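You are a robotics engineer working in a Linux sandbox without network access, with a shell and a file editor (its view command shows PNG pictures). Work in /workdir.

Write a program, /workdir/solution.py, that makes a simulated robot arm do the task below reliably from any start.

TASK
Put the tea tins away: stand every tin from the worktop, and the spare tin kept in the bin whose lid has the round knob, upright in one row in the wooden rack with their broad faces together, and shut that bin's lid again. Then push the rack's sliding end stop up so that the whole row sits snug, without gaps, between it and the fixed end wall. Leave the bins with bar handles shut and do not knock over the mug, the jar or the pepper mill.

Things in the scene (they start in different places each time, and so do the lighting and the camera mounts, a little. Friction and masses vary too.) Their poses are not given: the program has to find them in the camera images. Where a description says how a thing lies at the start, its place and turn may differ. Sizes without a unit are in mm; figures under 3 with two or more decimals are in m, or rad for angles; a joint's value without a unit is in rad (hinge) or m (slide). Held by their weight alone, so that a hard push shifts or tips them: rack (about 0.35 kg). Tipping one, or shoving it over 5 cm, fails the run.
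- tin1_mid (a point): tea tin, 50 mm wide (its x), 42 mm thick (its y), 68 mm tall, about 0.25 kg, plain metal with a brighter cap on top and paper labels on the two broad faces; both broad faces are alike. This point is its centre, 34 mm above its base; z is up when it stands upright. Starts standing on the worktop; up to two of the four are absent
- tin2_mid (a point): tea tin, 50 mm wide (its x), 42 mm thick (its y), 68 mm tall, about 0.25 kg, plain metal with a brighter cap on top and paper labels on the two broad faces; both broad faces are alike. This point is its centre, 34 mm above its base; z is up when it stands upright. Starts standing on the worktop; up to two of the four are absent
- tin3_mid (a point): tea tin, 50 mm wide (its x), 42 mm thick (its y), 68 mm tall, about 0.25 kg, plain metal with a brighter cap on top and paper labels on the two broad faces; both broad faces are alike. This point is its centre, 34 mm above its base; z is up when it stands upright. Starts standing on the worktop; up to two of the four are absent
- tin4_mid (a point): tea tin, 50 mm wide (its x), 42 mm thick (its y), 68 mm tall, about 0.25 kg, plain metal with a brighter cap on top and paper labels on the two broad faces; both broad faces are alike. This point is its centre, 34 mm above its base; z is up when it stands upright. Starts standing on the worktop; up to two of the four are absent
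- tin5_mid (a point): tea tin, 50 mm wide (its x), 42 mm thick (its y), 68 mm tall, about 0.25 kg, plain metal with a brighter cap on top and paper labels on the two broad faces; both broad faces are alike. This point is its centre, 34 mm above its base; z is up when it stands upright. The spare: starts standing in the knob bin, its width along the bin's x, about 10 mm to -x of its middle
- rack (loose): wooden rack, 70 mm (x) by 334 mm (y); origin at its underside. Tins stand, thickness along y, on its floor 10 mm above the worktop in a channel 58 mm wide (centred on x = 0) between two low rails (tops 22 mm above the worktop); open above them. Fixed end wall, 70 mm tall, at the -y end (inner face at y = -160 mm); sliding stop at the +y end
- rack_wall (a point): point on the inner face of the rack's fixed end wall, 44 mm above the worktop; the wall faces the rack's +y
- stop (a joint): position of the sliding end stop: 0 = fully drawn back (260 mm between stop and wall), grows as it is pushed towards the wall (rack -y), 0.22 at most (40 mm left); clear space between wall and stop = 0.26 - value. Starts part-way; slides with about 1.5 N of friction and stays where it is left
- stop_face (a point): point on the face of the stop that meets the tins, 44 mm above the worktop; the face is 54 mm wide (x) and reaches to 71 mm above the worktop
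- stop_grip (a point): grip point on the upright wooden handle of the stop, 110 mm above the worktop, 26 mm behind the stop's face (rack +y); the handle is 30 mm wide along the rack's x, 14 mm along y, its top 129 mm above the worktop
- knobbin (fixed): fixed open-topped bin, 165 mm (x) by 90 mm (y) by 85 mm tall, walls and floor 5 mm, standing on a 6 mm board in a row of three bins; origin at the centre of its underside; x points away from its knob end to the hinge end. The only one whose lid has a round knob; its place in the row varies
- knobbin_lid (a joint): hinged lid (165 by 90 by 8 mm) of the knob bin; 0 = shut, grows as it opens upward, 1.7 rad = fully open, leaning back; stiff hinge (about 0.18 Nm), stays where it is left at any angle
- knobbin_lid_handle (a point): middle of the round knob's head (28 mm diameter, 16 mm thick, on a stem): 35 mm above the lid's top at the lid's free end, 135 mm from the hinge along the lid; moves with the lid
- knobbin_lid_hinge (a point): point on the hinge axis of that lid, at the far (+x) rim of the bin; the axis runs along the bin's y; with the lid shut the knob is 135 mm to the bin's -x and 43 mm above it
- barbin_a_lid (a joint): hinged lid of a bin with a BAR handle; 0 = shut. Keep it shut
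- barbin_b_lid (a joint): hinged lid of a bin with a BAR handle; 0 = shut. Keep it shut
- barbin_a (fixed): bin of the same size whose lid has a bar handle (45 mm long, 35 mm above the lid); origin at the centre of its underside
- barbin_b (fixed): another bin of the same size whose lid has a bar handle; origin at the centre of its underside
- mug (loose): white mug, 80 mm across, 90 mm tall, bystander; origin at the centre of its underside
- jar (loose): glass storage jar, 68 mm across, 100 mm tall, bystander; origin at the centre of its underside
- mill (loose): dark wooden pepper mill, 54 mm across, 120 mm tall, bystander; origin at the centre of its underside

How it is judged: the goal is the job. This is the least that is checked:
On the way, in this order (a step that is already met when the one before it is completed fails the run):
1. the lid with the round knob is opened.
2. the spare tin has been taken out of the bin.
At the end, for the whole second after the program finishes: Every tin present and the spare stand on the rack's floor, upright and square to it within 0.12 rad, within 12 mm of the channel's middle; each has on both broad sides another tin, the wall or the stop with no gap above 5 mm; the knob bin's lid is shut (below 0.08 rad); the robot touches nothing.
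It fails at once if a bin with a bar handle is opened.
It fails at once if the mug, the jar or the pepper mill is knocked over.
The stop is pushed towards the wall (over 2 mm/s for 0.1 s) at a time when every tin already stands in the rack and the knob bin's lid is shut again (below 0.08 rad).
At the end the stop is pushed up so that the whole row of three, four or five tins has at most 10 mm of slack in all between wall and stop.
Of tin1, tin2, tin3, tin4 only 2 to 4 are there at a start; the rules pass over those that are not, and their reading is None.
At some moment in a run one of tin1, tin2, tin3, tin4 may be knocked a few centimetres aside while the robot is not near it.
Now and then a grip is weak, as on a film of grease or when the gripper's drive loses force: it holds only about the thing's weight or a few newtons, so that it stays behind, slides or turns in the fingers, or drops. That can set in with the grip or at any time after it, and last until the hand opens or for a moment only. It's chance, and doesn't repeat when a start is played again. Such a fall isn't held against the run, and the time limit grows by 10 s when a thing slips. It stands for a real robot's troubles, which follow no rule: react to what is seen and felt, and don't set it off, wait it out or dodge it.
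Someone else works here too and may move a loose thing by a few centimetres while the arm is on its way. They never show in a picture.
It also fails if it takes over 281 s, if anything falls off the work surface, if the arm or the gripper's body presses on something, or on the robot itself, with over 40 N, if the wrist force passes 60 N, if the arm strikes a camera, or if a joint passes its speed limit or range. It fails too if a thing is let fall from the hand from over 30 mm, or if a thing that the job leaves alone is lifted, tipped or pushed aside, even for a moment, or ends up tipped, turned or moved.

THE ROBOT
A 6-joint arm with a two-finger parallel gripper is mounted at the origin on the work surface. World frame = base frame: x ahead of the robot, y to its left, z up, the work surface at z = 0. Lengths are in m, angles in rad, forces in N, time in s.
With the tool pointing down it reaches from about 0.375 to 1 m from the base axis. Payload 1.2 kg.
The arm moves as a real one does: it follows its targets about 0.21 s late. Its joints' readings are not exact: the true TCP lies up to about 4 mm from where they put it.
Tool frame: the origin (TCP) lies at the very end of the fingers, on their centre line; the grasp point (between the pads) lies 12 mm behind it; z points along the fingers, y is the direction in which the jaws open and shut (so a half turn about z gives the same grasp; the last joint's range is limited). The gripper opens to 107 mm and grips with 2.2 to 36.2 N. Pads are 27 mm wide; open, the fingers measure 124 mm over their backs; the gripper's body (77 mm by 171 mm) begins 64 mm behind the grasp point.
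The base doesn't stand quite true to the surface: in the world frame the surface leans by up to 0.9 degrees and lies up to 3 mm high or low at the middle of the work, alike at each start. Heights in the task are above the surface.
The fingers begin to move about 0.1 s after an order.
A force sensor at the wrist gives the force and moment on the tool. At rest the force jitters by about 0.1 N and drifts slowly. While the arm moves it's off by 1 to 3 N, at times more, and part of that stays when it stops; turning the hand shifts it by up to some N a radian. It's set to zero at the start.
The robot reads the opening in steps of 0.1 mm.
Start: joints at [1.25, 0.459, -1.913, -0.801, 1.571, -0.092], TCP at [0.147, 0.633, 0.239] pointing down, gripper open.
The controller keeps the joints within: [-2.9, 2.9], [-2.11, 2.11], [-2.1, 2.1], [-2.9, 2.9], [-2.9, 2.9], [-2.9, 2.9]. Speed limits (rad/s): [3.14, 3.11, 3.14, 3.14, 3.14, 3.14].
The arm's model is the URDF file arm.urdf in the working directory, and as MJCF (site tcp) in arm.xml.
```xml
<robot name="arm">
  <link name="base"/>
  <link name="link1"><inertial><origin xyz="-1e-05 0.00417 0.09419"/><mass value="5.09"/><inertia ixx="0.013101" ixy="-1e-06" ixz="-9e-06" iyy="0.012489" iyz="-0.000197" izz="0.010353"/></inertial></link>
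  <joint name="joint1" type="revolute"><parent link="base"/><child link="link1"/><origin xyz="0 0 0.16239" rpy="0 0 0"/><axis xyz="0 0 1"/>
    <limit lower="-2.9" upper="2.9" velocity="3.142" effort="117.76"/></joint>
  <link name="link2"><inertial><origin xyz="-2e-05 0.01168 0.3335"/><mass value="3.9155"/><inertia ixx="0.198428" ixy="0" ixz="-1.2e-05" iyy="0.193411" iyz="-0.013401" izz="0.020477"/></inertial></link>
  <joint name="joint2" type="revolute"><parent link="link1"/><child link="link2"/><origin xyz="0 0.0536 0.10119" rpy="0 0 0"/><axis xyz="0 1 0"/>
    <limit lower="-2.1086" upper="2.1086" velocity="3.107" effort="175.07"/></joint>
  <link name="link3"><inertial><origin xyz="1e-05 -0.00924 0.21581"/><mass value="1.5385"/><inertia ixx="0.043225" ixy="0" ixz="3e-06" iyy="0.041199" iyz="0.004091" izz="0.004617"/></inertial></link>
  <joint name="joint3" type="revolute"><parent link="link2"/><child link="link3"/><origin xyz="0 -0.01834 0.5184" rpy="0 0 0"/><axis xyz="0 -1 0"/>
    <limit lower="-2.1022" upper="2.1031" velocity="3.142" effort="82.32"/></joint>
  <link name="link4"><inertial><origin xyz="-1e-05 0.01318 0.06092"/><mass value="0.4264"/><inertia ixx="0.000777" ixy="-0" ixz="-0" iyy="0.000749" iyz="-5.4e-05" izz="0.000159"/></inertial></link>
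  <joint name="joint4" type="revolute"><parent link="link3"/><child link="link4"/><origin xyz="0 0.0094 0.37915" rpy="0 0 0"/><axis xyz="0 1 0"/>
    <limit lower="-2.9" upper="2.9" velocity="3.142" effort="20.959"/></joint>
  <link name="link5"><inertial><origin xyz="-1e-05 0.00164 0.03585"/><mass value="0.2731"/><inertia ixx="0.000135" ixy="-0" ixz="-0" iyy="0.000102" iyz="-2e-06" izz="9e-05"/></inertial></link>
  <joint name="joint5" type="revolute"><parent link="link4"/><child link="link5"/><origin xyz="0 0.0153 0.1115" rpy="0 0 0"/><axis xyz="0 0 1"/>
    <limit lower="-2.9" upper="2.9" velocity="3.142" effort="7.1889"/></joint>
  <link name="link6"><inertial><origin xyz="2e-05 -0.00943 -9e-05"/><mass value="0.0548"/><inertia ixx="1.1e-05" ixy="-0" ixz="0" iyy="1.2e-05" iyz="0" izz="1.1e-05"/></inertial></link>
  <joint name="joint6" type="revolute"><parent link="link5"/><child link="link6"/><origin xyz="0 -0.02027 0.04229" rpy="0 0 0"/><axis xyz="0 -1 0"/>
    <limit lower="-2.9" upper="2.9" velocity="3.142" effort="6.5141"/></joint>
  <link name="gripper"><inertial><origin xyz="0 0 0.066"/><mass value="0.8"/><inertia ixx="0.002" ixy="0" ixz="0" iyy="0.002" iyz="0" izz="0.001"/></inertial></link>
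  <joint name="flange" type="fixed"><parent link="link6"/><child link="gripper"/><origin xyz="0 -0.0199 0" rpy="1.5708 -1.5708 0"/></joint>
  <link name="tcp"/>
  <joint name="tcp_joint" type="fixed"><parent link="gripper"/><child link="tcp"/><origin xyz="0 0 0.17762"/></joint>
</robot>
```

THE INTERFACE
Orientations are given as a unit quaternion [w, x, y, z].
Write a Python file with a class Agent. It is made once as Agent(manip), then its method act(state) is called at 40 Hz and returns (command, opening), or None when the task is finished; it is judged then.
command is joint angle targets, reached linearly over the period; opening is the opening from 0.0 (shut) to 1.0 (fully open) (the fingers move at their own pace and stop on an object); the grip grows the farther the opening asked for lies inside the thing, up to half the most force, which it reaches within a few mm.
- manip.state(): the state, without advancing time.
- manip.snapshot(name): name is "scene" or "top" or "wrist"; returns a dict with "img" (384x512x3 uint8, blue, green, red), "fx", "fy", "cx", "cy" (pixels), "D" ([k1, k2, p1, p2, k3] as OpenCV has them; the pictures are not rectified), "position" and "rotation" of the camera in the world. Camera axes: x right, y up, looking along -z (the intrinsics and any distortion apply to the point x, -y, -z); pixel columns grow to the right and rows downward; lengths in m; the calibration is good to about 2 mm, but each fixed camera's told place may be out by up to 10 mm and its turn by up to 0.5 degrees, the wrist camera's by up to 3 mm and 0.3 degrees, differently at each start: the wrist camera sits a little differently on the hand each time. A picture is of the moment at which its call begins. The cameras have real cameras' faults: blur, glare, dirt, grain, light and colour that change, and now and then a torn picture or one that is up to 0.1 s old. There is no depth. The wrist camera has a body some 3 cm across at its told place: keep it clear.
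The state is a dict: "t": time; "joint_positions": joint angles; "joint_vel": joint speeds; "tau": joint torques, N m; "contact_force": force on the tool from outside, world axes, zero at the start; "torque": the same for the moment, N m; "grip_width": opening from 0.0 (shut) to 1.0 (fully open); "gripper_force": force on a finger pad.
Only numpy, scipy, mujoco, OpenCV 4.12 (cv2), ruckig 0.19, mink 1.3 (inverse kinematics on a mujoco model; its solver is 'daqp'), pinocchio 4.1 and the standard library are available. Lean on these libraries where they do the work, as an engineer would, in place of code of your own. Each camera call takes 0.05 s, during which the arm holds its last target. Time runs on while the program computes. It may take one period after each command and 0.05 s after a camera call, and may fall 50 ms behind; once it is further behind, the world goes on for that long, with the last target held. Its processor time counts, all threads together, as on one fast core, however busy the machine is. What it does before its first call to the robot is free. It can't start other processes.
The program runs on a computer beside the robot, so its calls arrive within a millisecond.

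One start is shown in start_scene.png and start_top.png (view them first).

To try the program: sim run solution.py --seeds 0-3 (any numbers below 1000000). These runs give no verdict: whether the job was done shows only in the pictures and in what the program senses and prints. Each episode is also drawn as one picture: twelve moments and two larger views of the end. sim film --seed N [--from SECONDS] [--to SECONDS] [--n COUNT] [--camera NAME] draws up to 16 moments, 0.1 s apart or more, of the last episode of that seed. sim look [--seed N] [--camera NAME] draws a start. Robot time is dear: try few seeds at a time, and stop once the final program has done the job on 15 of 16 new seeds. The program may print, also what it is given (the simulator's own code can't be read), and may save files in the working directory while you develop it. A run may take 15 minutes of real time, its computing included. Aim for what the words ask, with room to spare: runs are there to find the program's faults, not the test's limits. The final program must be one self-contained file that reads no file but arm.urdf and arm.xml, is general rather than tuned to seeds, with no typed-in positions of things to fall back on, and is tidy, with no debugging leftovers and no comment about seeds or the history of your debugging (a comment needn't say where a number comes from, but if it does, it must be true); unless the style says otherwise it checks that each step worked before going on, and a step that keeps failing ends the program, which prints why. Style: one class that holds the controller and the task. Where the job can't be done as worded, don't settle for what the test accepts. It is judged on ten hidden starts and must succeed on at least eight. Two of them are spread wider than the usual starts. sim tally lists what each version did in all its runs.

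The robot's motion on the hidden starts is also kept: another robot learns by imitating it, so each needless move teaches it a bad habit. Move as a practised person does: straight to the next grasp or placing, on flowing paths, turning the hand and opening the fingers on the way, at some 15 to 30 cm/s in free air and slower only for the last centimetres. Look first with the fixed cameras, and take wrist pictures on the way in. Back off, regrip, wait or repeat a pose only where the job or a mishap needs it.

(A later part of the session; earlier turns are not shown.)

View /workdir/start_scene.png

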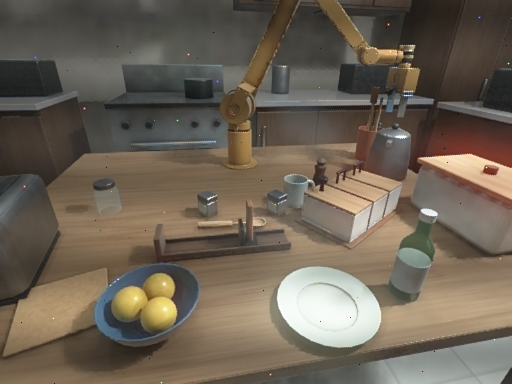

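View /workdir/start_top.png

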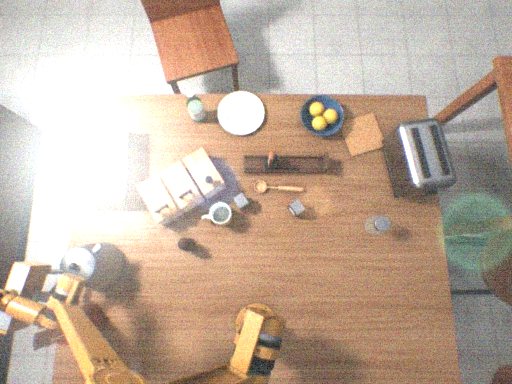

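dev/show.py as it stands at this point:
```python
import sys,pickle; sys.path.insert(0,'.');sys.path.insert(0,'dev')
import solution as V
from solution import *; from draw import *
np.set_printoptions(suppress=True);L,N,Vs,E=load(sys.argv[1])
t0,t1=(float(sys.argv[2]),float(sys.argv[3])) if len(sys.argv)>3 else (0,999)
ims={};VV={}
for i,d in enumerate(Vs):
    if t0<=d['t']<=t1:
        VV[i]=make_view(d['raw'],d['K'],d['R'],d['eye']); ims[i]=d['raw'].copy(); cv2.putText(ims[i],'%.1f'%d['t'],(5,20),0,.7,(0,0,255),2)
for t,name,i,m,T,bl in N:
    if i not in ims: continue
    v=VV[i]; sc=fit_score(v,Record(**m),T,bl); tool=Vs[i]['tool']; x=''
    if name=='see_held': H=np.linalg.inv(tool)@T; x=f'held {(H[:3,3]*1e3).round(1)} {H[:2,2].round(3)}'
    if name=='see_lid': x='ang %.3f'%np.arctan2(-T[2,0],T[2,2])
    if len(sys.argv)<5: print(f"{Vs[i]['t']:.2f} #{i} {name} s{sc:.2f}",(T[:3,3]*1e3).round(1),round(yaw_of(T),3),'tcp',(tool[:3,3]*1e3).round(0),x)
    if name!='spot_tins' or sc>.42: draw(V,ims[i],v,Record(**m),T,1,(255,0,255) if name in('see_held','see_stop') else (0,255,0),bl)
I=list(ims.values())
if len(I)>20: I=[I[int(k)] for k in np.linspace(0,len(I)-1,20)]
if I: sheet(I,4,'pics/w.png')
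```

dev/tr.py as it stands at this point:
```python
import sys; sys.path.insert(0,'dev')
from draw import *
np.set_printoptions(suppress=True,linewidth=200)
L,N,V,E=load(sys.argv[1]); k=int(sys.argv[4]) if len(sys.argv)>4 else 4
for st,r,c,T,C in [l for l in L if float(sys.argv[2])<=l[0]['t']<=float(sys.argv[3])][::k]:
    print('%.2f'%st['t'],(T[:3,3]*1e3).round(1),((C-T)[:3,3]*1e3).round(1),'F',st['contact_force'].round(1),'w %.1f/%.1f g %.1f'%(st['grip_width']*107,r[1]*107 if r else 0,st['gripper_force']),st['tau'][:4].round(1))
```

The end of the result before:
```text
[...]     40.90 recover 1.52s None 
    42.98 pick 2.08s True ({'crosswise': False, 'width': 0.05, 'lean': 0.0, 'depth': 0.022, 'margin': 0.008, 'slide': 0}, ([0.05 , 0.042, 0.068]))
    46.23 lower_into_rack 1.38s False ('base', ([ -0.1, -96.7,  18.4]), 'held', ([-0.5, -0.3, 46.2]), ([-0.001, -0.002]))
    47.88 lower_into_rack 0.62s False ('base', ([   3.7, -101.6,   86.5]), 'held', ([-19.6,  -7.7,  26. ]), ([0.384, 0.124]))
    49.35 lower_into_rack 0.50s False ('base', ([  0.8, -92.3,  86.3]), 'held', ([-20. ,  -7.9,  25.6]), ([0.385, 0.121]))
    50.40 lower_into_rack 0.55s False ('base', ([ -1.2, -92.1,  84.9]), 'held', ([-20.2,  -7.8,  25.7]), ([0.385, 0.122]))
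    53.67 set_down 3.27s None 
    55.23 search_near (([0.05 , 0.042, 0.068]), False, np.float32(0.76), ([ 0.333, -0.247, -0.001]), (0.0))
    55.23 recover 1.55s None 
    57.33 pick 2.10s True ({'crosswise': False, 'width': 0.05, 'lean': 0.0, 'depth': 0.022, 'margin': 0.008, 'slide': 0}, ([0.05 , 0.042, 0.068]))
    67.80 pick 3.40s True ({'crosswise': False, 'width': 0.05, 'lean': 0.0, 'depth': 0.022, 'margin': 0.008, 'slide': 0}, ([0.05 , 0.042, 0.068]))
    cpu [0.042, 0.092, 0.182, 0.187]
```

```bash
cd /workdir; wc -l solution.py; grep -n "^def \|^class " solution.py | awk -F'[ (]' '{print $2}' | sort | uniq -d; python dev/show.py 1 42 43.6 | grep -v held; python dev/tr.py 0 34.3 36.2 2; python dev/tr.py 6 30.8 32 2;  python dev/show.py 6 29 37
```

View /workdir/pics/w.png

```text
1401 solution.py
42.80 #38 see_rack s0.53 [ 656.9 -217.    -0.6] 0.097 tcp [ 579. -152.  192.] 
42.80 #38 see_racked_tin s0.74 [ 658.7 -242.3    9.3] 0.089 tcp [ 579. -152.  192.] 
42.80 #38 see_racked_tin s0.71 [ 655.1 -199.2    9.5] 0.091 tcp [ 579. -152.  192.] 
42.80 #38 see_racked_tin s0.27 [ 654.7 -159.1    9.7] 0.101 tcp [ 579. -152.  192.] 
43.00 #39 see_rack s0.63 [ 656.2 -202.3   -0.5] 0.104 tcp [ 619. -131.  190.] 
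43.00 #39 see_racked_tin s0.90 [ 659.5 -240.7    9.3] 0.097 tcp [ 619. -131.  190.] 
43.00 #39 see_racked_tin s0.90 [ 655.9 -198.7    9.5] 0.104 tcp [ 619. -131.  190.] 
43.00 #39 see_racked_tin s0.53 [ 644.8 -159.7    9.7] 0.105 tcp [ 619. -131.  190.] 
43.15 #40 see_rack s0.68 [ 656.8 -193.7   -0.5] 0.071 tcp [ 640. -119.  180.] 
43.15 #40 see_racked_tin s0.93 [ 659.6 -240.4    9.3] 0.088 tcp [ 640. -119.  180.] 
43.15 #40 see_racked_tin s0.95 [ 656.  -198.5    9.5] 0.094 tcp [ 640. -119.  180.] 
43.15 #40 see_racked_tin s0.58 [ 649.6 -159.4    9.7] 0.088 tcp [ 640. -119.  180.] 
43.30 #41 see_rack s0.67 [ 657.6 -190.7   -0.5] 0.072 tcp [ 648. -114.  162.] 
43.30 #41 see_racked_tin s0.93 [ 660.1 -240.3    9.3] 0.092 tcp [ 648. -114.  162.] 
43.30 #41 see_racked_tin s0.96 [ 656.4 -198.4    9.5] 0.095 tcp [ 648. -114.  162.] 
43.30 #41 see_racked_tin s0.64 [ 651.3 -159.1    9.7] 0.082 tcp [ 648. -114.  162.] 
34.32 [ 619.1 -133.8  184.2] [  9.5  -9.8 -31.9] F [-0.9 -9.6 -3.8] w 50.0/40.0 g 18.1 [  2.9 -38.8   5.6   2.6]
34.42 [ 623.8 -140.1  170.6] [  5.2  -5.7 -25.9] F [-1.8 -9.3 -2.5] w 50.0/40.0 g 18.1 [  1.1 -36.9   6.6   2.2]
34.47 [ 625.4 -141.4  164.3] [  3.8  -5.2 -22.6] F [-0.8 -8.6 -3. ] w 50.0/40.0 g 18.1 [ -0.4 -35.6   7.1   2.1]
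34.52 [ 626.6 -142.4  158.6] [  2.6  -4.4 -19.7] F [-0.7 -8.  -2.2] w 50.0/40.0 g 18.1 [ -1.5 -33.3   7.3   2.1]
34.57 [ 627.5 -143.4  153.5] [  1.7  -3.4 -17.2] F [-1.7 -8.4 -2.4] w 50.0/40.0 g 18.1 [ -1.3 -33.2   7.5   2.2]
34.62 [ 628.1 -144.3  149.1] [  1.1  -2.4 -15.4] F [-1.5 -8.6 -2.6] w 50.0/40.0 g 18.1 [ -0.9 -33.1   7.5   2.2]
34.67 [ 628.6 -145.1  145.2] [  0.7  -1.6 -14.7] F [-1.  -8.3 -2.1] w 50.0/40.0 g 18.1 [ -0.7 -32.7   6.6   2.1]
34.72 [ 629.1 -145.7  142. ] [  0.2  -1.  -15.2] F [-1.  -8.7 -2.1] w 50.0/40.0 g 18.1 [ -0.8 -31.6   5.8   2.1]
34.77 [ 629.4 -146.1  139. ] [  0.   -0.6 -16.5] F [-0.9 -8.3 -2.3] w 50.0/40.0 g 18.1 [ -0.9 -30.3   5.8   2. ]
34.82 [ 629.5 -146.3  135.9] [ -0.1  -0.4 -18.3] F [-1.2 -8.2 -2. ] w 50.0/40.0 g 18.1 [ -1.  -29.2   5.8   2. ]
34.87 [ 629.6 -146.4  132.6] [ -0.1  -0.3 -19.9] F [-1.3 -7.8 -2.1] w 50.0/40.0 g 18.1 [ -1.1 -28.4   5.8   2. ]
34.92 [ 629.7 -146.5  128.8] [ -0.1  -0.2 -21.1] F [-1.3 -8.  -2.3] w 50.0/40.0 g 18.1 [ -1.2 -28.1   5.8   2. ]
34.97 [ 629.8 -146.6  124.5] [ -0.1  -0.1 -21.8] F [-1.2 -8.9 -2.4] w 50.0/40.0 g 18.1 [ -1.2 -28.4   5.8   2. ]
35.02 [ 629.8 -146.6  119.8] [  0.   -0.1 -22.1] F [-1.1 -8.6 -3. ] w 50.0/40.0 g 18.1 [ -1.2 -29.    5.8   2. ]
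35.07 [ 629.8 -146.6  114.9] [  0.1  -0.1 -22.2] F [-1.1 -8.7 -2.7] w 50.0/40.0 g 18.1 [ -1.2 -29.6   5.9   2. ]
35.12 [ 629.8 -146.6  109.9] [  0.1  -0.2 -22. ] F [-0.7 -8.9 -2.4] w 50.0/40.0 g 18.1 [ -1.1 -30.    5.9   2. ]
35.17 [ 629.8 -146.6  104.8] [  0.1  -0.7 -21.6] F [-1.2 -8.5 -2.3] w 50.0/40.0 g 18.1 [ -1.1 -30.3   5.9   2. ]
35.22 [ 629.8 -146.6   99.8] [  0.   -1.3 -20.7] F [-1.3 -8.6 -2.3] w 50.0/40.0 g 18.1 [ -1.3 -30.5   5.9   2. ]
35.27 [ 629.9 -146.7   94.9] [ -0.1  -2.1 -19.4] F [-1.3 -8.8 -2.2] w 50.0/40.0 g 18.1 [ -1.6 -30.8   5.9   2.1]
35.32 [ 629.9 -146.9   90.1] [ -0.2  -2.6 -17.7] F [-1.3 -8.5 -2.2] w 50.0/40.0 g 18.1 [ -1.8 -31.2   5.9   2.1]
35.37 [ 629.9 -147.3   85.6] [ -0.2  -2.7 -15.8] F [-0.8 -8.2 -1.9] w 50.0/40.0 g 18.1 [ -1.7 -31.7   5.8   2.1]
35.42 [ 629.8 -147.8   81.4] [ -0.1  -2.3 -13.8] F [-1.4 -8.6 -2.6] w 50.0/40.0 g 18.1 [ -1.5 -32.2   5.8   2.1]
35.47 [ 629.7 -148.5   77.6] [ -0.1  -1.6 -11.9] F [-1.8 -9.1 -2.3] w 50.0/40.0 g 18.1 [ -1.1 -32.5   5.8   2.1]
35.52 [ 629.7 -149.1   74.4] [  0.   -1.  -10.4] F [-1.2 -8.6 -2.4] w 50.0/40.0 g 18.1 [ -0.8 -32.7   5.7   2.1]
35.57 [ 629.6 -149.5   71.6] [ 0.  -0.6 -9.4] F [-1.  -8.9 -2.4] w 50.0/40.0 g 18.1 [ -0.8 -32.5   5.7   2.1]
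35.62 [ 629.6 -149.8   69.2] [ 0.1 -0.3 -8.7] F [-1.3 -8.5 -2.4] w 50.0/40.0 g 18.1 [ -0.9 -32.1   5.7   2.1]
35.67 [ 629.6 -150.    67.1] [ 0.  -0.1 -8.4] F [-1.  -9.   0.9] w 50.0/40.0 g 18.1 [ -1.  -31.6   5.6   2. ]
35.77 [ 629.6 -150.1   64.1] [-0.   0.2  2.6] F [-2.6 -8.5 -2.4] w 50.0/40.0 g 18.1 [ -1.1 -29.2   6.1   1.7]
35.82 [ 629.5 -150.1   62.1] [0.1 0.2 4.8] F [-2.  -8.3 -3.1] w 50.0/40.0 g 18.1 [ -1.  -36.6   6.2   2.1]
35.87 [ 629.5 -150.1   61.4] [0.1 0.1 6.2] F [-1.4 -8.3 -2.9] w 50.0/40.0 g 18.1 [ -0.9 -39.1   6.2   2.6]
35.92 [ 629.4 -150.1   62. ] [0.2 0.1 7.6] F [-1.4 -8.4 -2.5] w 50.0/40.0 g 18.1 [ -0.8 -39.    6.3   2.7]
36.02 [ 629.3 -150.    64.7] [ 0.3  0.  13.1] F [-1.3 -8.8 -2.3] w 50.0/40.0 g 18.1 [ -0.7 -36.4   6.7   2.6]
36.07 [ 629.3 -150.    66.3] [ 0.3  0.  18.2] F [-0.8 -8.1 -2.3] w 50.0/40.0 g 18.1 [ -0.7 -35.8   7.    2.6]
36.12 [ 629.2 -150.    68.2] [ 0.4  0.  24.5] F [-1.3 -8.6 -2.9] w 50.0/40.0 g 18.1 [ -0.6 -41.3   7.6   2.8]
36.17 [ 629.  -149.9   71.4] [ 0.5 -0.1 30.4] F [-1.2 -8.4 -3.2] w 50.0/40.0 g 18.1 [ -0.6 -42.9   7.7   2.8]
30.82 [ 576.3 -215.6  138.1] [  0.1  -0.2 -20.6] F [-1.5 -4.8 -2.7] w 50.0/40.0 g 18.1 [ -0.7 -29.9   5.2   2.1]
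30.87 [ 576.5 -215.7  133.9] [ -0.2  -0.  -21.4] F [-1.7 -4.8 -2.2] w 50.0/40.0 g 18.1 [ -0.7 -28.7   5.3   2. ]
30.92 [ 576.7 -215.7  129.5] [ -0.3   0.  -22. ] F [-1.2 -5.3 -2.4] w 50.0/40.0 g 18.1 [ -0.8 -28.    5.4   2. ]
30.97 [ 576.7 -215.8  124.9] [ -0.4   0.1 -22.4] F [-1.7 -5.  -2.3] w 50.0/40.0 g 18.1 [ -0.9 -27.8   5.5   2. ]
31.02 [ 576.7 -215.7  120.1] [ -0.4   0.1 -22.6] F [-1.4 -4.8 -2.3] w 50.0/40.0 g 18.1 [ -1.  -28.1   5.5   2. ]
31.07 [ 576.7 -215.7  115.1] [ -0.4   0.  -22.6] F [-1.4 -4.7 -2.3] w 50.0/40.0 g 18.1 [ -1.1 -28.4   5.5   2. ]
31.12 [ 576.6 -215.7  110. ] [ -0.4  -0.1 -22.4] F [-1.4 -5.  -2.8] w 50.0/40.0 g 18.1 [ -1.2 -28.8   5.5   2. ]
31.17 [ 576.5 -215.7  104.9] [ -0.3  -0.6 -21.9] F [-1.  -4.8 -2.8] w 50.0/40.0 g 18.1 [ -1.3 -29.    5.4   2.1]
31.22 [ 576.5 -215.6   99.8] [ -0.3  -1.3 -21. ] F [-1.4 -4.5 -2.5] w 50.0/40.0 g 18.1 [ -1.4 -29.2   5.5   2.1]
31.27 [ 576.4 -215.7   94.9] [ -0.3  -2.1 -19.6] F [-1.5 -4.4 -2.6] w 50.0/40.0 g 18.1 [ -1.6 -29.5   5.5   2.1]
31.32 [ 576.3 -215.9   90. ] [ -0.3  -2.6 -17.9] F [-2.  -4.4 -2.4] w 50.0/40.0 g 18.1 [ -1.7 -29.8   5.5   2.1]
31.37 [ 576.3 -216.3   85.5] [ -0.3  -2.6 -16. ] F [-1.9 -4.7 -2.9] w 50.0/40.0 g 18.1 [ -1.6 -30.3   5.5   2.1]
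31.42 [ 576.2 -216.9   81.3] [ -0.2  -2.2 -13.9] F [-1.7 -4.5 -2.7] w 50.0/40.0 g 18.1 [ -1.4 -30.9   5.4   2.1]
31.47 [ 576.1 -217.5   77.6] [ -0.1  -1.6 -12. ] F [-2.  -4.9 -2.5] w 50.0/40.0 g 18.1 [ -1.1 -31.4   5.4   2.1]
31.52 [ 576.  -218.1   74.3] [  0.   -1.  -10.5] F [-2.1 -5.5 -3. ] w 50.0/40.0 g 18.1 [ -0.8 -31.7   5.4   2.1]
31.57 [ 576.  -218.5   71.4] [ 0.1 -0.6 -9.4] F [-2.  -4.9 -2.7] w 50.0/40.0 g 18.1 [ -0.8 -31.5   5.3   2.1]
31.62 [ 576.  -218.8   69.1] [ 0.  -0.3 -8.8] F [-1.9 -4.9 -2.8] w 50.0/40.0 g 18.1 [ -0.9 -31.1   5.1   2.1]
31.67 [ 576.  -218.9   67. ] [ 0.  -0.1 -8.4] F [-1.5 -4.6 -3. ] w 50.0/40.0 g 18.1 [ -1.  -30.5   5.1   2.1]
31.77 [ 576.  -219.    66.3] [-0.   0.1  0.2] F [-2.7 -4.6 18.5] w 50.0/40.0 g 18.1 [ -0.8 -16.7   3.2  -0.6]
31.82 [ 576.  -219.    66.2] [-0.1  0.1  0.4] F [-3.2 -4.5 20.9] w 50.0/40.0 g 18.1 [ -0.8 -19.1   2.9  -0.9]
31.87 [ 576.  -219.1   66.3] [-0.1  0.1  1.1] F [-3.4 -4.4 15.7] w 50.0/40.0 g 18.1 [ -0.8 -24.3   3.   -0.4]
31.92 [ 576.  -219.1   66.4] [-0.1  0.1  2.8] F [-3.4 -4.2  9.2] w 50.0/40.0 g 18.1 [ -0.7 -27.3   3.7   0.1]
29.97 #25 see_held s0.74 [ 542.5 -157.   157.2] -0.655 tcp [ 542. -157.  203.] held [ 0.1 -0.2 46. ] [-0.004  0.002]
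29.97 #25 see_held s0.73 [ 541.8 -158.1  158.7] -0.655 tcp [ 542. -157.  203.] held [ 1.4 -0.4 44.5] [-0.014  0.009]
29.97 #25 see_rack s0.50 [ 569.4 -220.3   -0.6] -0.036 tcp [ 542. -157.  203.] 
29.97 #25 see_racked_tin s0.72 [ 568.1 -261.1    9.3] -0.028 tcp [ 542. -157.  203.] 
30.19 #26 see_held s0.63 [ 555.6 -183.   156.7] -0.379 tcp [ 555. -183.  203.] held [-0.  -0.2 46. ] [-0.004  0.002]
30.19 #26 see_held s0.63 [ 555.2 -184.4  158.6] -0.379 tcp [ 555. -183.  203.] held [ 1.4 -0.3 44.1] [-0.013  0.005]
30.19 #26 see_rack s0.45 [ 574.5 -255.6   -0.7] -0.051 tcp [ 555. -183.  203.] 
30.19 #26 see_racked_tin s0.90 [ 568.3 -260.8    9.3] -0.038 tcp [ 555. -183.  203.] 
30.32 #27 see_held s0.56 [ 563.3 -197.9  150. ] -0.233 tcp [ 563. -198.  196.] held [-0.2 -0.3 46.2] [-0.004  0.001]
30.32 #27 see_held s0.56 [ 565.9 -201.4  153.6] -0.235 tcp [ 563. -198.  196.] held [ 2.6 -3.6 42.6] [-0.02   0.067]
30.32 #27 see_rack s0.51 [ 574.3 -273.4   -0.8] -0.035 tcp [ 563. -198.  196.] 
30.32 #27 see_racked_tin s0.93 [ 568.7 -260.8    9.3] -0.031 tcp [ 563. -198.  196.] 
31.69 #28 see_held s0.42 [ 576.1 -217.9   20.4] -0.034 tcp [ 576. -219.   66.] held [-0.7 -0.2 46. ] [-0.004 -0.   ]
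31.69 #28 see_held s0.50 [ 580.5 -198.    25.2] -0.045 tcp [ 576. -219.   66.] held [-20.7  -3.9  41.4] [0.35  0.061]
31.94 #29 see_held s0.41 [ 576.2 -217.9   20.3] -0.033 tcp [ 576. -219.   66.] held [-0.8 -0.2 46.1] [-0.006 -0.   ]
31.94 #29 see_held s0.53 [ 576.7 -199.7   22.4] -0.034 tcp [ 576. -219.   66.] held [-19.   -0.1  44.3] [ 0.302 -0.002]
31.94 #29 see_rack s0.34 [ 575.8 -296.4   -0.9] 0.004 tcp [ 576. -219.   66.] 
31.94 #29 see_racked_tin s0.65 [ 569.8 -261.1    9.3] -0.024 tcp [ 576. -219.   66.] 
32.17 #30 see_held s0.50 [ 575.9 -199.5   26.2] -0.035 tcp [ 575. -219.   70.] held [-19.    0.1  44.2] [0.303 0.   ]
32.17 #30 see_held s0.64 [ 576.6 -185.6   40.9] -0.032 tcp [ 575. -219.   70.] held [-33.   -0.1  29.6] [ 0.588 -0.006]
32.17 #30 see_rack s0.30 [ 575.7 -295.7   -0.9] 0.004 tcp [ 575. -219.   70.] 
32.17 #30 see_racked_tin s0.68 [ 569.8 -260.6    9.3] -0.03 tcp [ 575. -219.   70.] 
32.39 #31 see_held s0.52 [ 576.4 -188.3   69. ] -0.029 tcp [ 575. -220.  100.] held [-32.9  -0.1  29.8] [ 0.585 -0.005]
32.39 #31 see_held s0.56 [ 572.2 -178.8   55. ] -0.01 tcp [ 575. -220.  100.] held [-42.7   4.4  43.6] [ 0.58  -0.039]
32.39 #31 see_rack s0.44 [ 575.7 -294.3   -0.9] -0.003 tcp [ 575. -220.  100.] 
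32.39 #31 see_racked_tin s0.80 [ 569.8 -263.2    9.2] -0.03 tcp [ 575. -220.  100.] 
32.59 #32 see_held s0.48 [ 576.1 -195.6  102.4] -0.014 tcp [ 575. -223.  137.] held [-32.8  -0.1  29.8] [ 0.586 -0.005]
32.59 #32 see_held s0.60 [ 572.1 -198.1  107.2] 0.021 tcp [ 575. -223.  137.] held [-29.4   3.8  25.5] [ 0.58  -0.084]
32.59 #32 see_rack s0.39 [ 575.9 -272.6   -0.8] 0.015 tcp [ 575. -223.  137.] 
32.59 #32 see_racked_tin s0.80 [ 570.1 -266.5    9.2] -0.018 tcp [ 575. -223.  137.] 
32.72 #33 see_held s0.52 [ 572.1 -202.   118.9] 0.025 tcp [ 576. -222.  152.] held [-29.4   3.8  25.5] [ 0.579 -0.084]
32.72 #33 see_held s0.53 [ 575.9 -196.1  100.2] -0.008 tcp [ 576. -222.  152.] held [-41.    0.2  41.4] [0.578 0.024]
32.72 #33 see_rack s0.36 [ 575.9 -244.7   -0.7] -0.006 tcp [ 576. -222.  152.] 
32.72 #33 see_racked_tin s0.41 [ 570.  -265.4    9.2] -0.012 tcp [ 576. -222.  152.] 
32.84 #34 see_held s0.53 [ 572.5 -207.5  119.2] 0.02 tcp [ 576. -223.  155.] held [-29.5   3.8  25.4] [ 0.58  -0.084]
32.84 #34 see_held s0.60 [ 576.5 -215.8  123.7] 0.017 tcp [ 576. -223.  155.] held [-20.   -0.2  25. ] [ 0.391 -0.008]
32.84 #34 see_rack s0.38 [ 576.4 -223.3   -0.6] -0.018 tcp [ 576. -223.  155.] 
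32.84 #34 see_stop s0.19 [ 577.  -157.3   -0.3] -0.018 tcp [ 576. -223.  155.] 
32.84 #34 see_racked_tin s0.73 [ 570.3 -265.8    9.2] -0.023 tcp [ 576. -223.  155.] 
32.97 #35 see_held s0.35 [ 573.3 -212.3  109.7] 0.017 tcp [ 576. -224.  147.] held [-29.4   3.8  25.5] [ 0.579 -0.084]
32.97 #35 see_held s0.58 [ 577.3 -219.   121.1] 0.021 tcp [ 576. -224.  147.] held [-17.7  -0.3  19.3] [ 0.389 -0.01 ]
33.09 #36 see_held s0.49 [ 577.8 -222.6  110.9] 0.023 tcp [ 576. -226.  137.] held [-17.7  -0.3  19.4] [ 0.391 -0.01 ]
33.09 #36 see_held s0.48 [ 572.9 -196.   119.9] 0.021 tcp [ 576. -226.  137.] held [-34.6   3.8  -3.1] [ 0.683 -0.085]
33.22 #37 see_held s0.47 [ 578.3 -224.9  107.2] 0.025 tcp [ 576. -228.  133.] held [-17.7  -0.3  19.3] [ 0.39  -0.009]
33.22 #37 see_held s0.38 [ 573.2 -197.8  118.7] 0.019 tcp [ 576. -228.  133.] held [-33.2   3.6  -5.9] [ 0.682 -0.071]
33.34 #38 see_held s0.45 [ 578.6 -225.8  105.2] 0.025 tcp [ 576. -229.  131.] held [-17.7  -0.3  19.4] [ 0.39 -0.01]
33.34 #38 see_held s0.39 [ 573.5 -198.6  116.5] 0.019 tcp [ 576. -229.  131.] held [-33.2   3.6  -5.8] [ 0.682 -0.071]
33.42 #41 see_held s0.48 [ 578.5 -226.5  104. ] 0.025 tcp [ 576. -229.  131.] held [-17.7  -0.1  20.1] [ 0.39  -0.009]
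33.42 #41 see_held s0.40 [ 573.4 -199.2  115.3] 0.019 tcp [ 576. -229.  131.] held [-33.3   3.7  -5.2] [ 0.681 -0.07 ]
33.73 #42 see_held s0.45 [ 578.5 -226.5  104. ] 0.025 tcp [ 576. -230.  130.] held [-17.7  -0.3  19.4] [ 0.391 -0.01 ]
33.73 #42 see_held s0.40 [ 573.3 -199.3  115.3] 0.019 tcp [ 576. -230.  130.] held [-33.2   3.6  -5.9] [ 0.681 -0.071]
33.86 #43 see_held s0.46 [ 577.4 -225.3  106.4] 0.025 tcp [ 575. -229.  132.] held [-17.7  -0.2  19.4] [ 0.39 -0.01]
33.86 #43 see_held s0.36 [ 572.4 -198.3  118.3] 0.02 tcp [ 575. -229.  132.] held [-33.2   3.6  -5.9] [ 0.681 -0.071]
33.98 #44 see_held s0.56 [ 576.8 -225.8  112.8] 0.019 tcp [ 575. -232.  138.] held [-17.6  -0.3  19.1] [ 0.389 -0.01 ]
33.98 #44 see_held s0.39 [ 572.2 -202.8  126.6] 0.019 tcp [ 575. -232.  138.] held [-31.1   3.6  -4.1] [ 0.646 -0.071]
34.11 #45 see_held s0.54 [ 575.1 -227.7  108.4] 0.012 tcp [ 574. -236.  133.] held [-17.6  -0.3  19.2] [ 0.39 -0.01]
34.11 #45 see_held s0.29 [ 570.9 -198.5  110.9] 0.02 tcp [ 574. -236.  133.] held [-43.    3.8   4.5] [ 0.685 -0.083]
34.23 #46 see_held s0.51 [ 574.1 -226.7  100.4] 0.012 tcp [ 573. -235.  125.] held [-17.7  -0.3  19.1] [ 0.388 -0.01 ]
34.23 #46 see_held s0.28 [ 570.  -197.7  103.7] 0.021 tcp [ 573. -235.  125.] held [-43.    3.8   4.5] [ 0.685 -0.084]
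34.36 #47 see_held s0.55 [ 573.9 -226.4   96.3] 0.012 tcp [ 573. -235.  121.] held [-17.8  -0.3  19.6] [ 0.391 -0.011]
34.36 #47 see_held s0.33 [ 569.9 -197.3  100.2] 0.022 tcp [ 573. -235.  121.] held [-43.    3.8   4.6] [ 0.684 -0.084]
34.48 #48 see_held s0.51 [ 574.  -225.9   96.6] 0.011 tcp [ 574. -235.  121.] held [-18.   -0.3  19.1] [ 0.382 -0.011]
34.48 #48 see_held s0.34 [ 569.9 -197.2  100.1] 0.023 tcp [ 574. -235.  121.] held [-43.    3.8   4.5] [ 0.684 -0.084]
34.48 #48 see_rack s0.24 [ 576.3 -238.2   -0.7] -0.012 tcp [ 574. -235.  121.] 
34.48 #48 see_racked_tin s0.60 [ 569.9 -265.7    9.2] -0.014 tcp [ 574. -235.  121.] 
34.61 #49 see_held s0.48 [ 574.1 -225.7   96.4] 0.011 tcp [ 574. -235.  121.] held [-18.3  -0.3  19.1] [ 0.383 -0.01 ]
34.61 #49 see_held s0.26 [ 570.  -197.2  100.1] 0.023 tcp [ 574. -235.  121.] held [-43.    3.8   4.5] [ 0.685 -0.083]
34.73 #50 see_held s0.50 [ 574.1 -225.7   96.5] 0.011 tcp [ 574. -235.  121.] held [-18.1  -0.3  19. ] [ 0.381 -0.01 ]
34.73 #50 see_held s0.32 [ 570.  -197.2  100.1] 0.023 tcp [ 574. -235.  121.] held [-43.    3.8   4.6] [ 0.684 -0.084]
34.86 #51 see_held s0.54 [ 574.3 -225.6   96.6] 0.005 tcp [ 574. -235.  121.] held [-18.   -0.4  19.1] [ 0.384 -0.011]
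34.86 #51 see_held s0.33 [ 570.4 -196.8  100.2] 0.016 tcp [ 574. -235.  121.] held [-43.    3.8   4.5] [ 0.685 -0.083]
34.98 #52 see_held s0.53 [ 574.7 -222.9   96.4] -0.005 tcp [ 574. -233.  121.] held [-19.   -0.3  18.7] [ 0.386 -0.01 ]
34.98 #52 see_held s0.31 [ 571.  -198.    99.2] 0.005 tcp [ 574. -233.  121.] held [-40.8   3.8   6.5] [ 0.648 -0.084]
35.11 #53 see_held s0.51 [ 575.  -222.9   96.2] -0.009 tcp [ 574. -232.  121.] held [-18.   -0.3  19.3] [ 0.383 -0.01 ]
35.11 #53 see_held s0.30 [ 571.4 -196.8   99.2] 0.001 tcp [ 574. -232.  121.] held [-40.8   3.8   6.5] [ 0.648 -0.084]
35.18 #56 see_held s0.52 [ 575.1 -222.    96.4] -0.012 tcp [ 574. -232.  121.] held [-18.5  -0.4  18.9] [ 0.383 -0.011]
35.18 #56 see_held s0.30 [ 571.5 -196.4   99.2] -0.001 tcp [ 574. -232.  121.] held [-40.9   3.8   6.4] [ 0.649 -0.085]
35.18 #56 see_rack s0.18 [ 578.1 -232.9   -0.6] -0.05 tcp [ 574. -232.  121.] 
35.18 #56 see_racked_tin s0.61 [ 570.6 -262.3    9.3] -0.051 tcp [ 574. -232.  121.] 
35.50 #57 see_held s0.54 [ 575.1 -222.7   96.1] -0.011 tcp [ 574. -232.  121.] held [-17.8  -0.3  19.4] [ 0.391 -0.011]
35.50 #57 see_held s0.28 [ 571.5 -196.3   99.3] -0.001 tcp [ 574. -232.  121.] held [-40.7   3.8   6.5] [ 0.648 -0.084]
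35.62 #58 see_held s0.52 [ 576.  -222.3   96.6] -0.013 tcp [ 575. -231.  121.] held [-17.7  -0.3  19.3] [ 0.39 -0.01]
35.62 #58 see_held s0.28 [ 572.6 -196.    99.6] -0.003 tcp [ 575. -231.  121.] held [-40.7   3.8   6.5] [ 0.649 -0.085]
35.75 #59 see_held s0.46 [ 577.5 -219.7  102.9] -0.034 tcp [ 576. -229.  127.] held [-18.   -0.3  18.9] [ 0.38 -0.01]
35.75 #59 see_held s0.31 [ 574.5 -193.8  105.8] -0.023 tcp [ 576. -229.  127.] held [-40.7   3.8   6.5] [ 0.649 -0.083]
35.88 #60 see_held s0.51 [ 578.9 -218.1  105.1] -0.043 tcp [ 578. -227.  129.] held [-17.8  -0.3  19.1] [ 0.385 -0.01 ]
35.88 #60 see_held s0.57 [ 573.7 -245.1   90.4] -0.046 tcp [ 578. -227.  129.] held [ 1.9  3.6 43. ] [-0.01  -0.043]
35.88 #60 see_rack s0.32 [ 577.1 -242.5   -0.7] -0.046 tcp [ 578. -227.  129.] 
35.88 #60 see_racked_tin s0.52 [ 570.1 -268.4    9.2] -0.062 tcp [ 578. -227.  129.] 
36.00 #61 see_held s0.52 [ 579.3 -217.5  100.5] -0.048 tcp [ 578. -227.  125.] held [-17.9  -0.3  18.9] [ 0.38 -0.01]
36.00 #61 see_held s0.57 [ 574.  -243.2   87. ] -0.048 tcp [ 578. -227.  125.] held [ 1.   3.5 41.2] [ 0.03  -0.043]
36.00 #61 see_rack s0.30 [ 577.1 -237.6   -0.7] -0.045 tcp [ 578. -227.  125.] 
36.00 #61 see_racked_tin s0.56 [ 570.1 -267.     9.2] -0.033 tcp [ 578. -227.  125.] 
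36.17 #62 see_held s0.58 [ 578.8 -216.2   93.3] -0.05 tcp [ 578. -227.  118.] held [-19.1  -0.3  18.6] [ 0.382 -0.011]
36.17 #62 see_held s0.31 [ 576.2 -191.3   96.2] -0.039 tcp [ 578. -227.  118.] held [-40.7   3.8   6.5] [ 0.649 -0.083]
```

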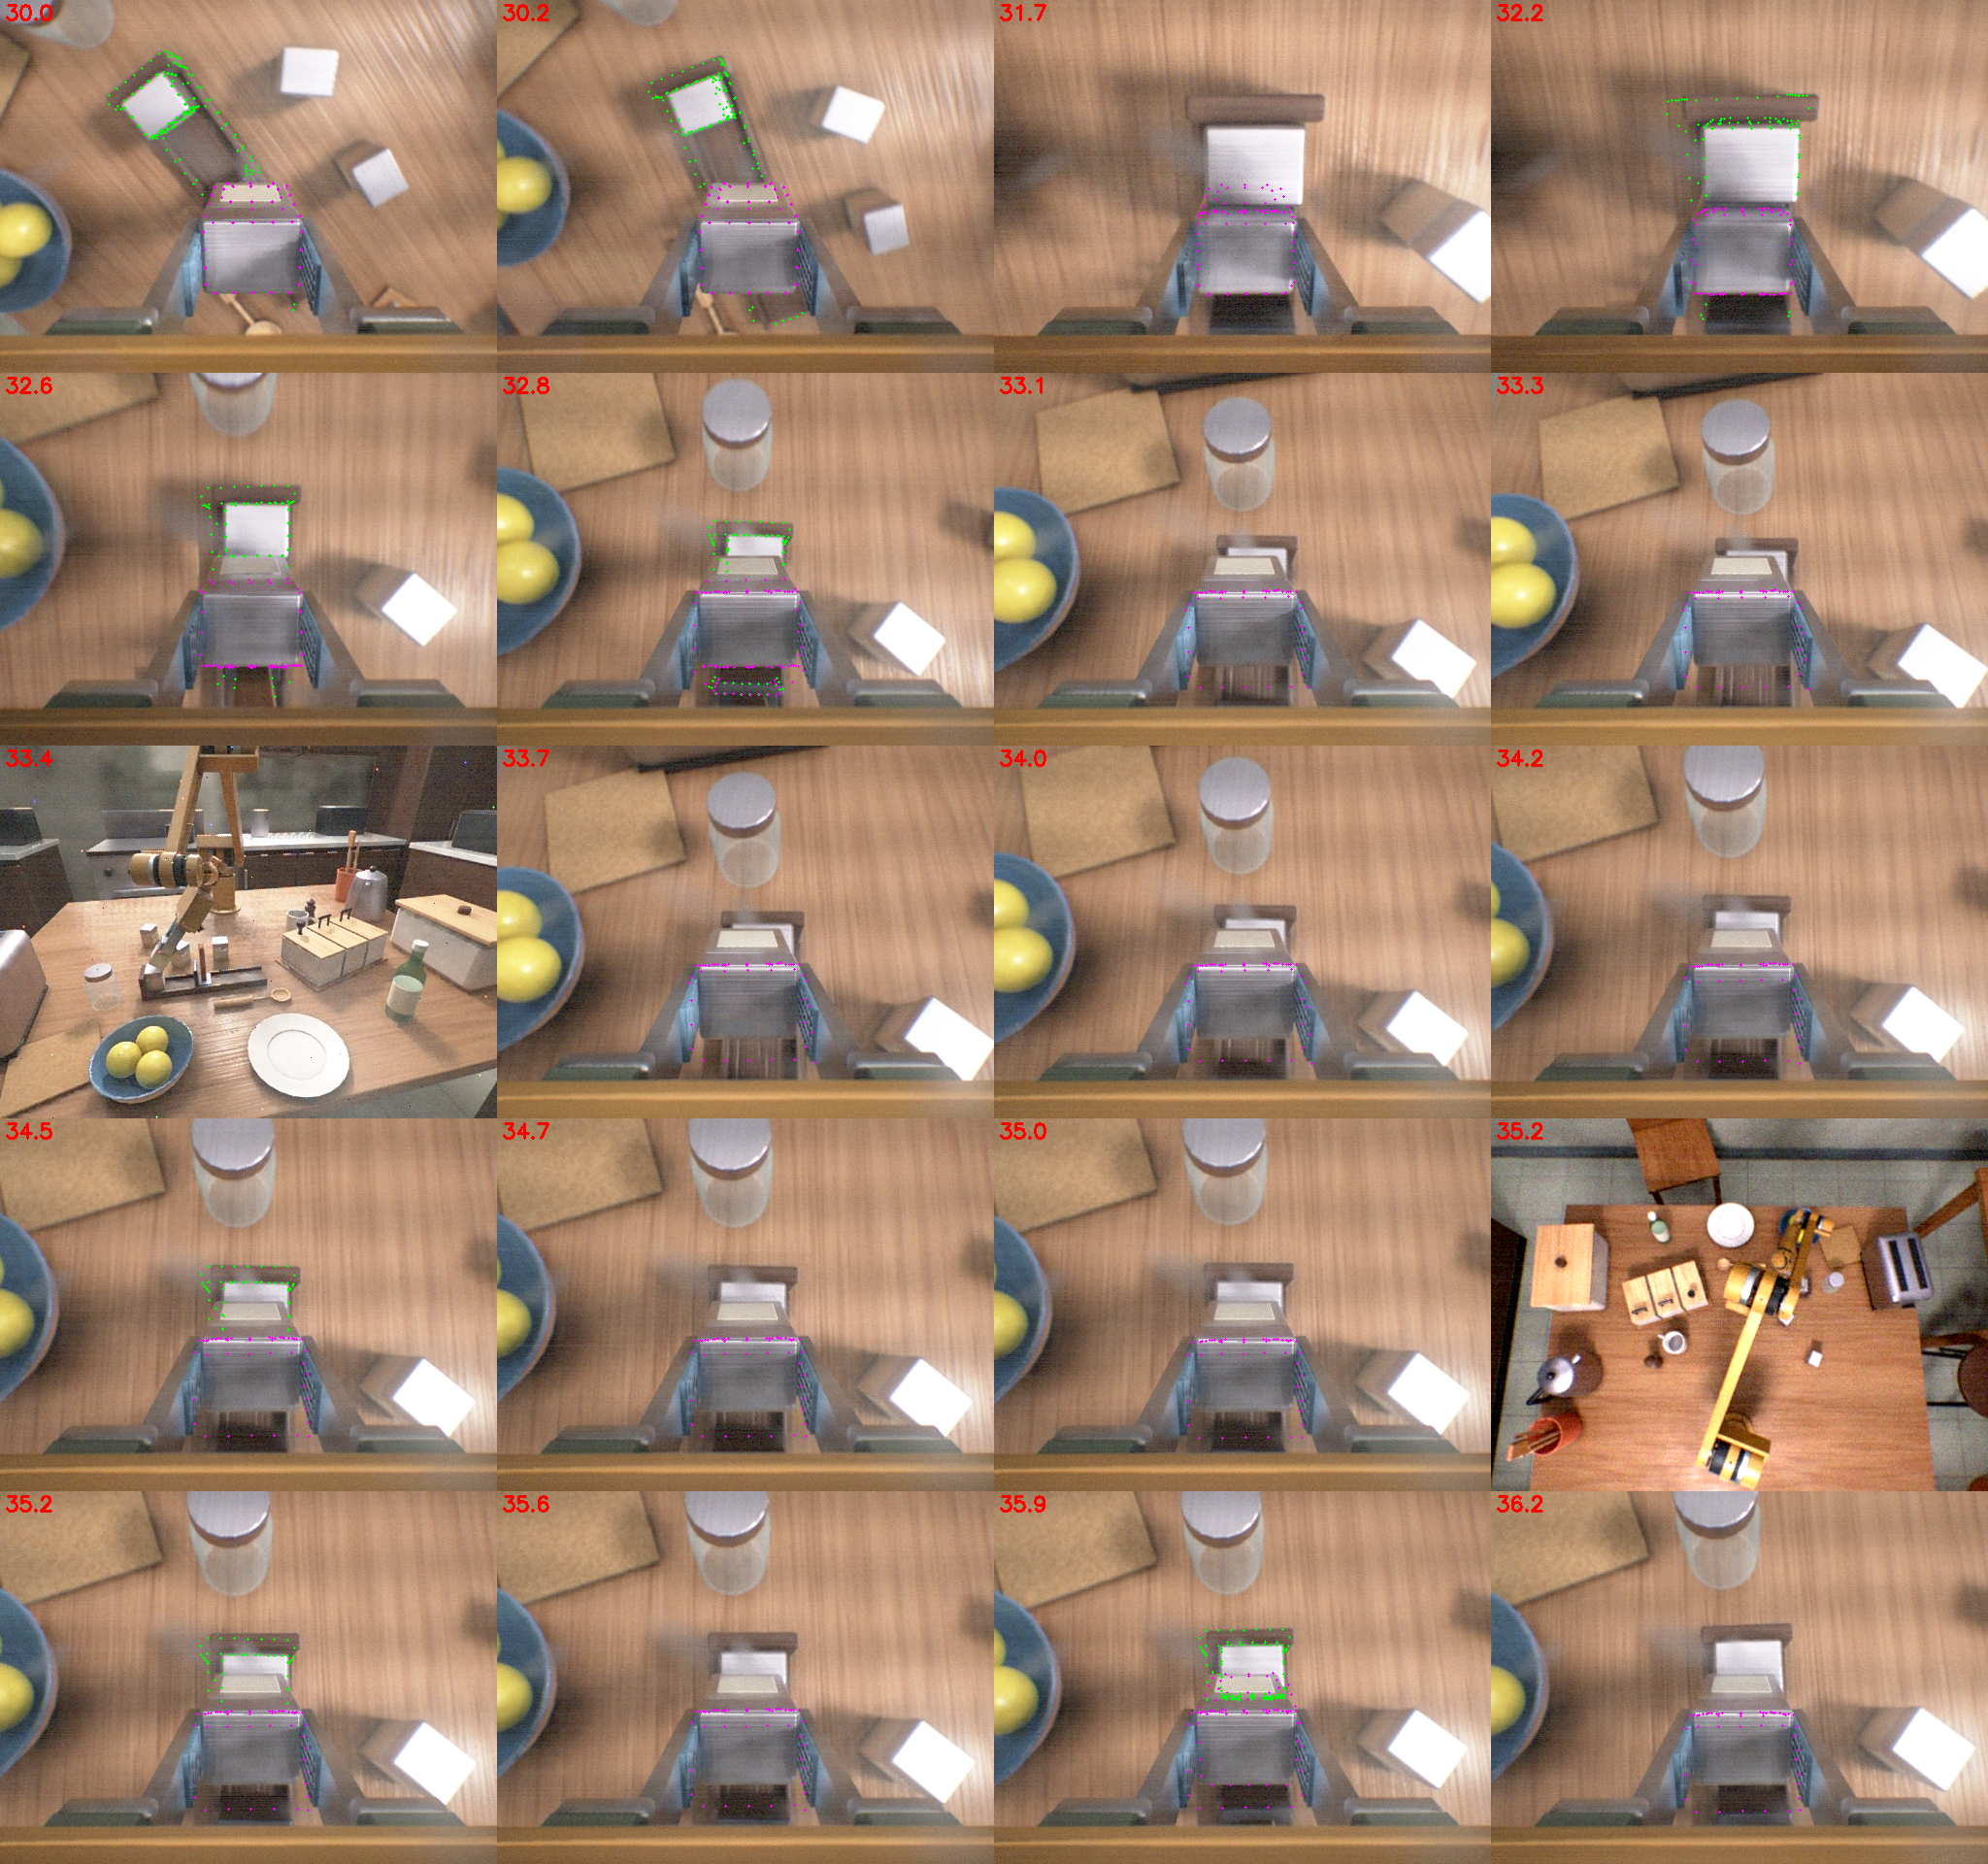

